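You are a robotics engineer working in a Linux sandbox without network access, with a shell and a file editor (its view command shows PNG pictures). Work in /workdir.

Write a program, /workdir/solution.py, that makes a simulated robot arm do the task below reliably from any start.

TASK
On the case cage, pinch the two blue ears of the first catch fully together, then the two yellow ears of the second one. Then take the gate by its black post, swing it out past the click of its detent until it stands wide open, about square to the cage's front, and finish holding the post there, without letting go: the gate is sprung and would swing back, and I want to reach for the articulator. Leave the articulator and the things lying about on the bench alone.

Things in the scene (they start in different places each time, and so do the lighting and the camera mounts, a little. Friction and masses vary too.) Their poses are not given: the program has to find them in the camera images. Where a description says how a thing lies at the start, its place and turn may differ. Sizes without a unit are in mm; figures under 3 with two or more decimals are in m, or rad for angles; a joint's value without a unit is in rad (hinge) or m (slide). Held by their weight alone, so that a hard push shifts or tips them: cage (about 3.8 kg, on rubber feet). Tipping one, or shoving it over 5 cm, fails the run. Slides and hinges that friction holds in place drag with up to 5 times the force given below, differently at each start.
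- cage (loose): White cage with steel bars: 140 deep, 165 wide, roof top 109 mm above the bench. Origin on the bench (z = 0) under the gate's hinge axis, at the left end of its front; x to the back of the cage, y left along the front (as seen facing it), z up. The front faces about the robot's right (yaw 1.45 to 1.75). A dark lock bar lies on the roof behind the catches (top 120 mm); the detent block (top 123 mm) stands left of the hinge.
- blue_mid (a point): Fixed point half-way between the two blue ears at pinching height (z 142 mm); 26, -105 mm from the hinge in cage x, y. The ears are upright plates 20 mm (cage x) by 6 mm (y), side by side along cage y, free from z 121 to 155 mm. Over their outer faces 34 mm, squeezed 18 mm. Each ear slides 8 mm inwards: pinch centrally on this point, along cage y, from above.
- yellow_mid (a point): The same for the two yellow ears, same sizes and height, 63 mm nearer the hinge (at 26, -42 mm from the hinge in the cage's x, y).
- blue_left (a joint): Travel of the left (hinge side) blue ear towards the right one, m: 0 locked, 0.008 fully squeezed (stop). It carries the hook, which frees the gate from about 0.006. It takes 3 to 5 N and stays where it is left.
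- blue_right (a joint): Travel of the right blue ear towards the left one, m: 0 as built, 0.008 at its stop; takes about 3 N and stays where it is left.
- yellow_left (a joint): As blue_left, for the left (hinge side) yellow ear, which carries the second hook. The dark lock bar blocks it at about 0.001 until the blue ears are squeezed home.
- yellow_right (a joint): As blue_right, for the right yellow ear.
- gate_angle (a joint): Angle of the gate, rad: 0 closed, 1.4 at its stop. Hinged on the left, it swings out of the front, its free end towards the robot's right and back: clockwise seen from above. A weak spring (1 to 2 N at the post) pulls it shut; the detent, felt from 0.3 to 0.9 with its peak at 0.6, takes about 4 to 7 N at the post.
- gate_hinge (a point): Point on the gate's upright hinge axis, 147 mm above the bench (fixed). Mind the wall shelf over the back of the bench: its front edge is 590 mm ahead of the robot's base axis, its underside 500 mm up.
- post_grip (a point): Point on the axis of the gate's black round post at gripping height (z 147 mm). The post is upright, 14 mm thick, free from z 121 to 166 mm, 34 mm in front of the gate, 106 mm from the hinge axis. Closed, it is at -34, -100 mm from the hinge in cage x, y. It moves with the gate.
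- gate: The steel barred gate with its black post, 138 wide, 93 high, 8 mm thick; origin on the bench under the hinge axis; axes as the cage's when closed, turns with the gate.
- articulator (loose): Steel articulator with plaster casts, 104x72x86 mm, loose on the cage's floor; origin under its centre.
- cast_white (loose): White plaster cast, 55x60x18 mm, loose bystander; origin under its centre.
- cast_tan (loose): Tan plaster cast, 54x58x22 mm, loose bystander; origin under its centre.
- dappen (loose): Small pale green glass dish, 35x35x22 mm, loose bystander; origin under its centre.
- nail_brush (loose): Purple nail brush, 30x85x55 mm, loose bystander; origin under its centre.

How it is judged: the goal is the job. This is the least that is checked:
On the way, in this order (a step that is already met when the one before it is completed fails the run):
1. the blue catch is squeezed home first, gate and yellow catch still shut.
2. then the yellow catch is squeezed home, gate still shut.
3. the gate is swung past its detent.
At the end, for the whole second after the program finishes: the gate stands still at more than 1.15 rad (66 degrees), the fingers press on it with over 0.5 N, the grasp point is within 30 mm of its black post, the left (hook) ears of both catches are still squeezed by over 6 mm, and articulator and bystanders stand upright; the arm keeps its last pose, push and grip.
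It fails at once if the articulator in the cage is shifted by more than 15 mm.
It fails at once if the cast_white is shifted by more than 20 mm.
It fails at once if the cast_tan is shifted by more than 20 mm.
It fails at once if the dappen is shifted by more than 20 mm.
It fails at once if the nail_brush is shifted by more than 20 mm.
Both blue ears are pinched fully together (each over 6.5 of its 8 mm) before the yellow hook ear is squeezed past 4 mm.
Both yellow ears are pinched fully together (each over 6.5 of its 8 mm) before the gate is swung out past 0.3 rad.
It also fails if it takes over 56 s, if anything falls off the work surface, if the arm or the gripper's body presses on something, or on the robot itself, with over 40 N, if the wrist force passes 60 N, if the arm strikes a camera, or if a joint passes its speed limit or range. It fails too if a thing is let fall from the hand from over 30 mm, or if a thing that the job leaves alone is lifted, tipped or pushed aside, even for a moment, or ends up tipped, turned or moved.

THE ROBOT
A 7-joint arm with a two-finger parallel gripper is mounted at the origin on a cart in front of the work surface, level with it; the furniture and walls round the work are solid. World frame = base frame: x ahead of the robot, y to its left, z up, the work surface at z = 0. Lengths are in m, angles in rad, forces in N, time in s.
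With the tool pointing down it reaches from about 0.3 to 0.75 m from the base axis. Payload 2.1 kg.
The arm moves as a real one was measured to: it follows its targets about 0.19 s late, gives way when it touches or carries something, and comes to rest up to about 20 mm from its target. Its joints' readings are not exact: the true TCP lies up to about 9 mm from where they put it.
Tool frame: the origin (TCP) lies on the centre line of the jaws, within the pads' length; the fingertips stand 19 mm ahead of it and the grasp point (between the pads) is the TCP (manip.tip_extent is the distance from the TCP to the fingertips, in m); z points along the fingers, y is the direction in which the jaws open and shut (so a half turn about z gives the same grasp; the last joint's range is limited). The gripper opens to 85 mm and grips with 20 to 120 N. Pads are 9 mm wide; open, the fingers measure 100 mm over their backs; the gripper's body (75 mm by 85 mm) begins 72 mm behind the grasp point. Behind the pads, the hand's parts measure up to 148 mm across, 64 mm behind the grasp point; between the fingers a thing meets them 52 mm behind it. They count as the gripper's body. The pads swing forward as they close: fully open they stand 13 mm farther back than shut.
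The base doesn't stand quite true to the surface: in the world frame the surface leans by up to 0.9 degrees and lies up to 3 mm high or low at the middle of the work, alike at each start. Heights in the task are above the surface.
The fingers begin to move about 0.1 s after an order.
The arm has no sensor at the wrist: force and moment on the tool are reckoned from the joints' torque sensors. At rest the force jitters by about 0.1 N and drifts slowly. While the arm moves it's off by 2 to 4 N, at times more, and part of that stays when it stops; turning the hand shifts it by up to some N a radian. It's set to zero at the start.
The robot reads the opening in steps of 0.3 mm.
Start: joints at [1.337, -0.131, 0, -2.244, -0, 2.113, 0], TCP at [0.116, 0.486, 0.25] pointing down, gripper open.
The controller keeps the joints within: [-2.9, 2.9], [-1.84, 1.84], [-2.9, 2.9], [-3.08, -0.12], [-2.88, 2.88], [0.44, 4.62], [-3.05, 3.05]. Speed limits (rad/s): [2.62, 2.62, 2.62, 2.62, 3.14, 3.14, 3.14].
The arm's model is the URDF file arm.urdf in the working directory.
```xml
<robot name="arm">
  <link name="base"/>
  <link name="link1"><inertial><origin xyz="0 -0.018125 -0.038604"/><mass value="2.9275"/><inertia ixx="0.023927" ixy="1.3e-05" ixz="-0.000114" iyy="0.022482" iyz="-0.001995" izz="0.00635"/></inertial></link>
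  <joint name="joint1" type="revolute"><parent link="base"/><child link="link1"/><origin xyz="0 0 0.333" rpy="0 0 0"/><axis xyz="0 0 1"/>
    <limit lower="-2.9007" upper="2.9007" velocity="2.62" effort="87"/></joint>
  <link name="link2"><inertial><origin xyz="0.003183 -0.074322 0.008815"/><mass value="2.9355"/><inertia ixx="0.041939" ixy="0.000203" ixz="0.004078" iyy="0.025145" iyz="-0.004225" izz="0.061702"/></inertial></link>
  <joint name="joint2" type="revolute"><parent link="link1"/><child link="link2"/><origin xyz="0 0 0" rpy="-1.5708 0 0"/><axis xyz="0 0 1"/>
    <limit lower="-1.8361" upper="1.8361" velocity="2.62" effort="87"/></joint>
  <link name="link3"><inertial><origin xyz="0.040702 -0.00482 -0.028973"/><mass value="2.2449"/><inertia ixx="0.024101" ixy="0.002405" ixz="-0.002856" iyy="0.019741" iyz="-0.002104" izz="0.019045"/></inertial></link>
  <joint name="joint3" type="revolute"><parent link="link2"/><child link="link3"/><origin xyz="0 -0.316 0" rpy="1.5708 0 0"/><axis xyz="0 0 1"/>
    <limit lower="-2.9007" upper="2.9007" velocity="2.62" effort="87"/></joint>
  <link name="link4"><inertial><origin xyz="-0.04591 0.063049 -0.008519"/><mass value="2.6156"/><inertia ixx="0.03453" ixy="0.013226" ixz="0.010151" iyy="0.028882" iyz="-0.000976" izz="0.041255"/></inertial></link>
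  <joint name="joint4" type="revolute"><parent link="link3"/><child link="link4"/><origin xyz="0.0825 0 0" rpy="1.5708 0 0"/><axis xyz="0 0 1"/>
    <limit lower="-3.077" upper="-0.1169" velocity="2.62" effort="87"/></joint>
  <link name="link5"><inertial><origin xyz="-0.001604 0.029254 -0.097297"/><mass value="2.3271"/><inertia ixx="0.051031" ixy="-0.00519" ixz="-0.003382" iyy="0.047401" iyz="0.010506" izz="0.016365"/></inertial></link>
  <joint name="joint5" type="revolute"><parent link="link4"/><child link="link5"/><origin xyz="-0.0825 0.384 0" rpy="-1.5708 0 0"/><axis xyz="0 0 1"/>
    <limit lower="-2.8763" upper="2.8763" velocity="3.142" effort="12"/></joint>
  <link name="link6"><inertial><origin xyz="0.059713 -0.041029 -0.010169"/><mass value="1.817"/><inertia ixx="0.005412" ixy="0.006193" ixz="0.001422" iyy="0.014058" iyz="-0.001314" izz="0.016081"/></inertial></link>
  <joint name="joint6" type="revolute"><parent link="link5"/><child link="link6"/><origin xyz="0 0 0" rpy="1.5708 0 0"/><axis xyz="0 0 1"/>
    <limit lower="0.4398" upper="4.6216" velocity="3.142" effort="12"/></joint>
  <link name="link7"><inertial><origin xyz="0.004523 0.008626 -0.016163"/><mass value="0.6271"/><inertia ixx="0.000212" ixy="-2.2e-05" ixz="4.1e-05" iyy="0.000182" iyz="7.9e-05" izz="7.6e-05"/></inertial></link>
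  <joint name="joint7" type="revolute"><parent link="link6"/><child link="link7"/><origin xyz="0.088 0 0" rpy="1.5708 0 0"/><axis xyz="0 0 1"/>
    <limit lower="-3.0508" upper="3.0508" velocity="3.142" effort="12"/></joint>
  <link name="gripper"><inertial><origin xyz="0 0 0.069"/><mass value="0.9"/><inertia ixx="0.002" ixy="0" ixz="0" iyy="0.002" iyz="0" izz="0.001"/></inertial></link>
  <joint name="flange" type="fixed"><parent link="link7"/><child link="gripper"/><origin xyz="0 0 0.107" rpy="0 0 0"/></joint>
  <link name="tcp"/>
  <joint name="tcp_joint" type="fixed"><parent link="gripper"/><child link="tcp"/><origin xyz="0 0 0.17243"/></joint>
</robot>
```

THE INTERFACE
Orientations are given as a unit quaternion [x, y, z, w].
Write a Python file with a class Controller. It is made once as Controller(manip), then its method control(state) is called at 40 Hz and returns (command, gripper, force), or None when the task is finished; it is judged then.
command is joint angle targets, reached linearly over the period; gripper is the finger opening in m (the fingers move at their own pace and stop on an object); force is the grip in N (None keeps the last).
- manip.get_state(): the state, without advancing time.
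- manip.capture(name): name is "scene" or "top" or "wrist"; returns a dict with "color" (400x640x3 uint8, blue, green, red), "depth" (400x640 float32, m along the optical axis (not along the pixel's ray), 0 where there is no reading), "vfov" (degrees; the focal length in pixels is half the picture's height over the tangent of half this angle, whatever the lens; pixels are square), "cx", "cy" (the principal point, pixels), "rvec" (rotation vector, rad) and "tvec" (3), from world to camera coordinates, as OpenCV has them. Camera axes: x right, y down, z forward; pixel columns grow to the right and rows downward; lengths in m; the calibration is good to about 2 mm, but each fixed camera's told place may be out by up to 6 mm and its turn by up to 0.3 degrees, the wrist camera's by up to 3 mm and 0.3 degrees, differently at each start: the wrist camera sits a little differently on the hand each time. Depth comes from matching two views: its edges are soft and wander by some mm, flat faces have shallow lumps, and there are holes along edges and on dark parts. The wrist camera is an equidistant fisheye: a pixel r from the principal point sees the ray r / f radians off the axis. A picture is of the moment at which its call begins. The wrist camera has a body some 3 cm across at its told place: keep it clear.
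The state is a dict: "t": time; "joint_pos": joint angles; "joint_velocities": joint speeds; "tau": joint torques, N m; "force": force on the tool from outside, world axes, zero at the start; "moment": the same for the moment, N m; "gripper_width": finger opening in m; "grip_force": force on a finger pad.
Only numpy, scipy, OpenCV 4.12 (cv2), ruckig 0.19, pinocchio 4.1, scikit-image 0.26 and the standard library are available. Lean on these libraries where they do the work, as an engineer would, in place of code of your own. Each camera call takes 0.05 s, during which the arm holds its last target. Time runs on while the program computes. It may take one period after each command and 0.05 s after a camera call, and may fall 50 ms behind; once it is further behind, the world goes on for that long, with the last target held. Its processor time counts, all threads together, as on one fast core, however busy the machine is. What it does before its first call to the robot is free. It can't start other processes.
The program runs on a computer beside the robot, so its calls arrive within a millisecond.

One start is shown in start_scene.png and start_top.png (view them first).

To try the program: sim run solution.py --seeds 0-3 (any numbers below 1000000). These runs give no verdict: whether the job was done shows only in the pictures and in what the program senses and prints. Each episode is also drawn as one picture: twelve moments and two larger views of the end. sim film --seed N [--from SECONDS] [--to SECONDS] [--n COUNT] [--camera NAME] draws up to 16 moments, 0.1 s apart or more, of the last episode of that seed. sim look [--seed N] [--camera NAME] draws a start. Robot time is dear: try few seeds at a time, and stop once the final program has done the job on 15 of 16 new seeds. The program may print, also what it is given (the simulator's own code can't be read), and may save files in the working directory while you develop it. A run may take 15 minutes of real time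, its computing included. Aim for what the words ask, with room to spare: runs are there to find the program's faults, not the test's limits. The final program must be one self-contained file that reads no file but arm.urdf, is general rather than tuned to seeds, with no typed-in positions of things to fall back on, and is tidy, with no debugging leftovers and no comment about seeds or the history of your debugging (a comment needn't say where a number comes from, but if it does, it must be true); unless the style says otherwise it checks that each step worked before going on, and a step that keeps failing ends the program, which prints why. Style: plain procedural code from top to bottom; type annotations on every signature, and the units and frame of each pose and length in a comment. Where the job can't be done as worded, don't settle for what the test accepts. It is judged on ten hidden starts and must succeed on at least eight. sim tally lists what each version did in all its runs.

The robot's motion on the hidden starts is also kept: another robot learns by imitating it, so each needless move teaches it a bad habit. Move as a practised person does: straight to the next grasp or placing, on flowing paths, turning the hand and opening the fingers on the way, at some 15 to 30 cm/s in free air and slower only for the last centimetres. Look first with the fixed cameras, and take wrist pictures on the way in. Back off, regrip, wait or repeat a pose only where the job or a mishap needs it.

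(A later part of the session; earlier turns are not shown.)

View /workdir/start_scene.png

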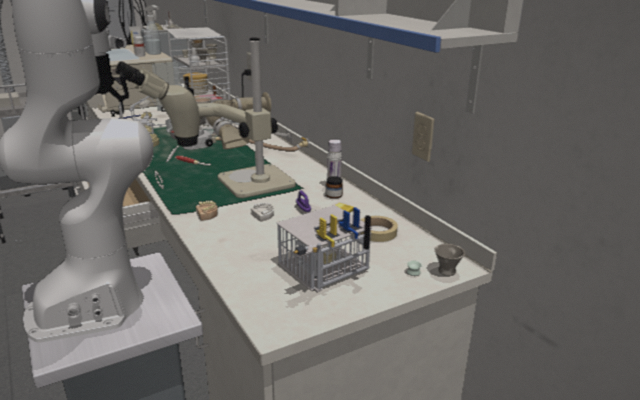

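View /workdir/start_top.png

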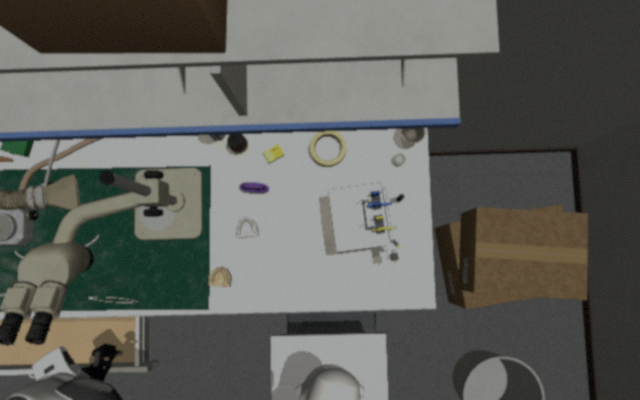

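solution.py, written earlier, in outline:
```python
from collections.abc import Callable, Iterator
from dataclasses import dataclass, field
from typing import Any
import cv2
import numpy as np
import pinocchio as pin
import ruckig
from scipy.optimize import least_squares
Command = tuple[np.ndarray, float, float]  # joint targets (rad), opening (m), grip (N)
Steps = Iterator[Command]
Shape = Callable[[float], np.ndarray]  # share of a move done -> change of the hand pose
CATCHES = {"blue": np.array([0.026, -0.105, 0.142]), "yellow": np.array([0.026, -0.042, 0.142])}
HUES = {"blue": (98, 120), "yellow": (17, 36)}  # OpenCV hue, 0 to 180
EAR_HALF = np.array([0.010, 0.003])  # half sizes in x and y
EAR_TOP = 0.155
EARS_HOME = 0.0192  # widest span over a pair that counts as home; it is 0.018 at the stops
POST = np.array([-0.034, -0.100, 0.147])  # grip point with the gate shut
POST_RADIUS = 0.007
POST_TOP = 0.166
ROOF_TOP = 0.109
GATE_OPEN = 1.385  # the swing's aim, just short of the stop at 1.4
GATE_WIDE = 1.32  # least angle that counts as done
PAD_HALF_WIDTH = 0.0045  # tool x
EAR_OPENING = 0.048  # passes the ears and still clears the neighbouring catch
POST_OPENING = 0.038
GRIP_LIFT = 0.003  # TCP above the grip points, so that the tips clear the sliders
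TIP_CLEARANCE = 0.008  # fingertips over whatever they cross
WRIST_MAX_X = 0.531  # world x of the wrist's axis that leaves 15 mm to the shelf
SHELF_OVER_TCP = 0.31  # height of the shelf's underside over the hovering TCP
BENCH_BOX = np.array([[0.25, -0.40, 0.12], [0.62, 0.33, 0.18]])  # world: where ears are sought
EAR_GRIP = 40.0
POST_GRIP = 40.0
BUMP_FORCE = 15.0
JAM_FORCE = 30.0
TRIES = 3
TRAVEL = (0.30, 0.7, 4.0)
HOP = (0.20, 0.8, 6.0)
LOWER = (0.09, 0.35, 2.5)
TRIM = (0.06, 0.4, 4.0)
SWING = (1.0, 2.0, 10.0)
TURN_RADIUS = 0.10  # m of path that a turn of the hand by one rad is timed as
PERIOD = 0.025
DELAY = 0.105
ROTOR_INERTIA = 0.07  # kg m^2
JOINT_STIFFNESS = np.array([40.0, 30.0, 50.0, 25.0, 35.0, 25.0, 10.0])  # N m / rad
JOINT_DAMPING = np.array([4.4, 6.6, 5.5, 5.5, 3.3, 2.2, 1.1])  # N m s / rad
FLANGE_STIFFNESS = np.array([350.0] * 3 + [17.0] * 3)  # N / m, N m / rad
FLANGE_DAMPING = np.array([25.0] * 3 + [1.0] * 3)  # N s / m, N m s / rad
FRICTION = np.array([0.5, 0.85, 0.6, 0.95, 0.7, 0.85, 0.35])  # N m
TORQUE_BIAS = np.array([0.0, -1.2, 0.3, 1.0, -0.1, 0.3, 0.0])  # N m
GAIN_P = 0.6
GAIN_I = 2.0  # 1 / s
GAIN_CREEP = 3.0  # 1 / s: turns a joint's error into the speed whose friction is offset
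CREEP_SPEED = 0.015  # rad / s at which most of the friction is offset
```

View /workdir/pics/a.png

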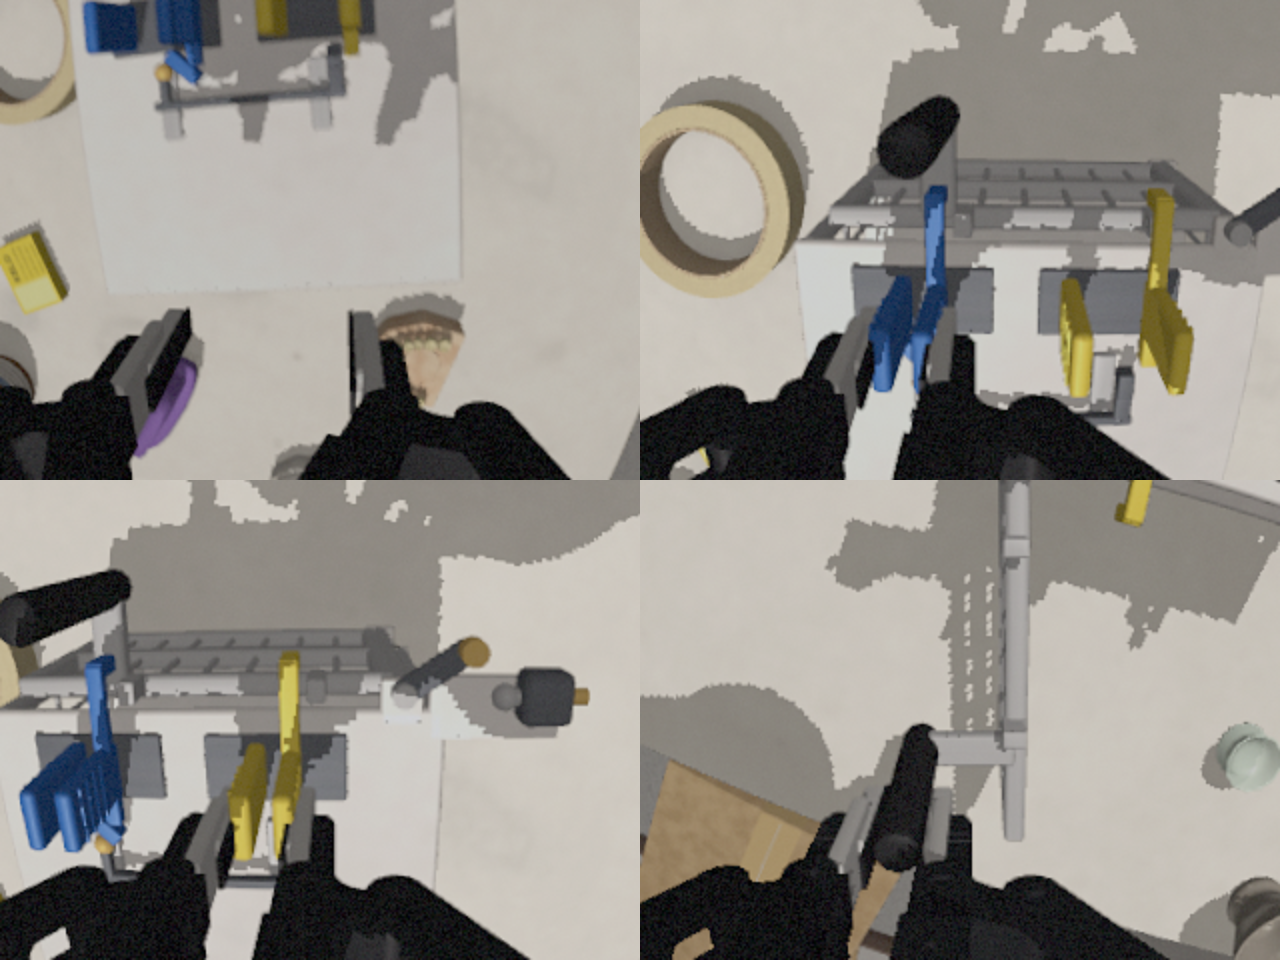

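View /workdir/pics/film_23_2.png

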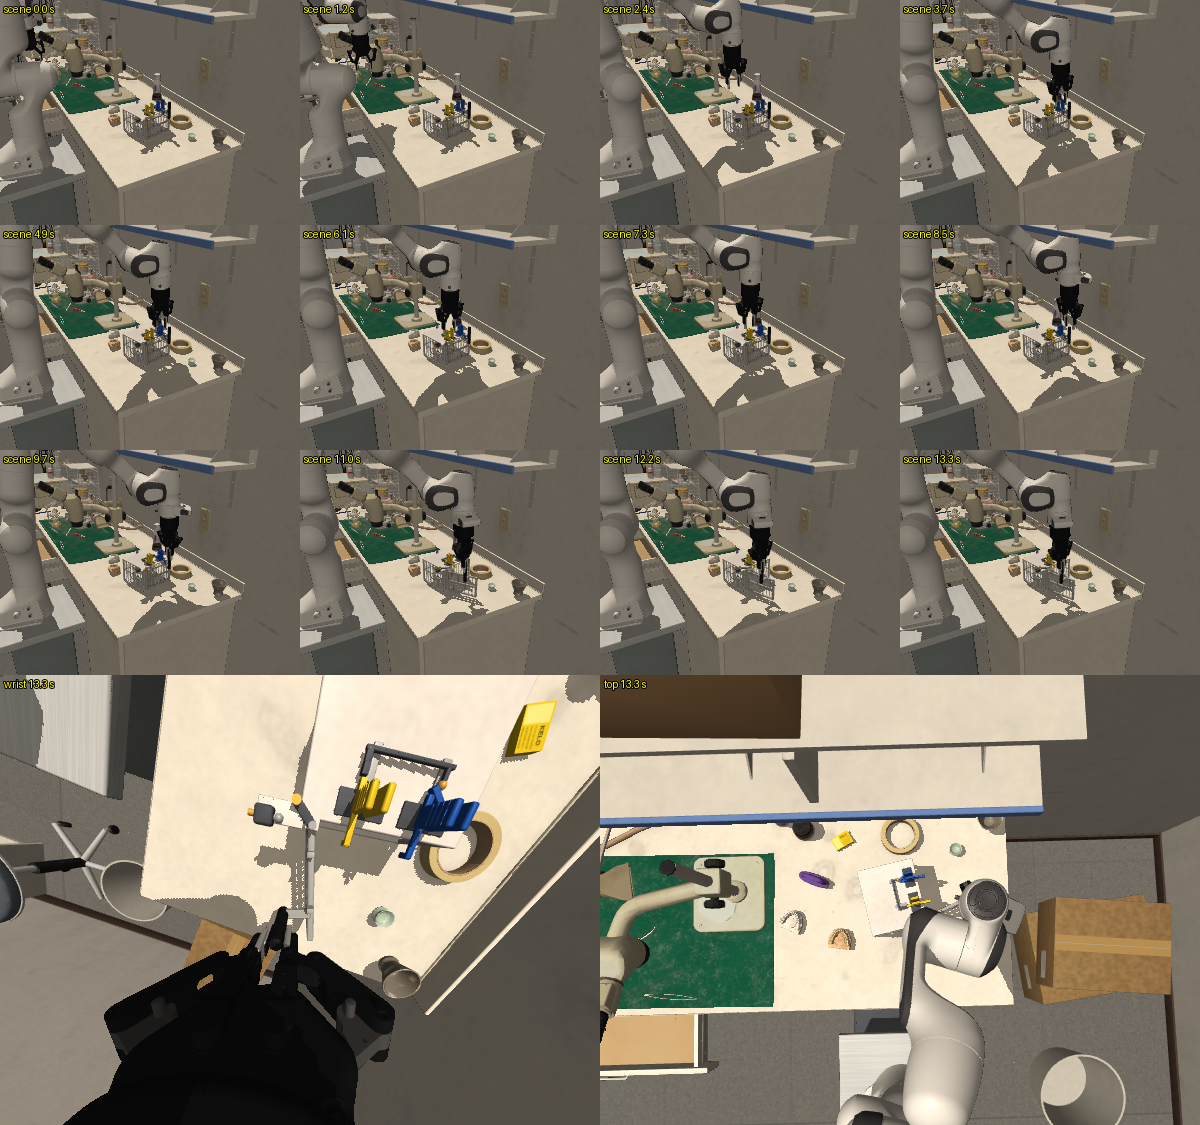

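```bash
cd /workdir; cat > dev/id4.py <<'E'
import sys,glob,pickle;sys.path.insert(0,'.')
from solution import *
np.set_printoptions(precision=3,suppress=True,linewidth=220)
m,dd=MODEL,DATA;h=.005;N=200;W=[]
log,_=pickle.load(open(glob.glob('data/exp1_*')[0],'rb'));logs=[[dict(s,cmd=c,hold=False) for s,c in log]]+[pickle.load(open(f,'rb'))[0] for f in sorted(glob.glob('data/run_*'))[-3:]]
I=lambda t,tt,X:np.array([np.interp(t,tt,x) for x in X.T]).T
for log in logs:
    t0=np.array([s['t'] for s in log]);g=lambda k:np.array([s[k] for s in log],float).reshape(len(log),-1)
    C=g('cmd');gaps=np.flatnonzero(np.diff(t0)>.03);tc=np.r_[t0,t0[gaps+1]-.025];C=np.r_[C,C[gaps]];o=np.argsort(tc);tc,C=tc[o],C[o]
    for a in t0[(t0>.15)&(t0<t0[-1]-1)][::14]:
        t=a+h*np.arange(N+1)
        if I(t,t0,g('hold')).max()>0:continue
        Q=I(t,t0,g('joint_pos'));J=np.array([pin.computeFrameJacobian(m,dd,q,FLANGE,pin.LOCAL_WORLD_ALIGNED) for q in Q]);V=I(t,t0,g('joint_velocities'))
        W.append((t,tc,C,Q,V[0],np.array([pin.crba(m,dd,q).copy() for q in Q]),np.einsum('nij,nik->njk',J[:,:3],J[:,:3]),np.einsum('nij,nik->njk',J[:,3:],J[:,3:])))
Q,V0,M,Jl,Jr=[np.array([w[i] for w in W]) for i in range(3,8)]
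p0=np.r_[.1,350,15,25,1.5,.1,[.7,.85,.6,.9,.7,.8,.45],TORQUE_BIAS,[5.5,6.6,5.5,6,3.6,2.5,1.2]]
def res(p):
    Cd=np.array([I(w[0]-p[0],w[1],w[2]) for w in W]);K=np.diag(JOINT_STIFFNESS)+p[1]*Jl+p[2]*Jr;D=np.diag(p[20:27])+p[3]*Jl+p[4]*Jr;MM=M+p[5]*np.eye(7);A=np.linalg.inv(MM+h*D)
    q,v=Q[:,0].copy(),V0.copy();lam=np.zeros_like(q);out=[];mv=lambda A,x:np.einsum('njk,nk->nj',A,x)
    for i in range(N):
        a=A[:,i];vn=mv(a,mv(MM[:,i],v)+h*(mv(K[:,i],Cd[:,i]-q)-p[13:20]+lam))
        for _ in range(2):
          for j in range(7):
            n=np.clip(lam[:,j]-vn[:,j]/(a[:,j,j]*h),-p[6+j],p[6+j]);vn+=a[:,:,j]*h*(n-lam[:,j])[:,None];lam[:,j]=n
        v=vn;q=q+h*v
        if i%10==9:out.append((q-Q[:,i+1])*1e3)
    return np.r_[np.ravel(out),5*(p-p0)/np.maximum(abs(p0),.5)]
print(len(W),res(p0).std())
r=least_squares(res,p0,x_scale=np.maximum(abs(p0),.1),diff_step=1e-3,max_nfev=15);print(r.x[:6],r.x[6:13],r.x[13:20],r.x[20:],r.fun.std(),sep='\n')
E
time OMP_NUM_THREADS=1 python3 dev/id4.py
```

```text
60 2.8857751607503594
[  0.107 367.778  17.408  30.689   2.095   0.006]
[0.727 0.965 0.602 0.997 0.715 0.856 0.486]
[ 0.105 -1.36   0.409  1.007 -0.007  0.32   0.06 ]
[4.596 6.566 2.724 4.994 3.154 1.422 0.861]
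1.1756051456791727

real	0m22.054s
user	0m13.372s
sys	0m7.124s
```

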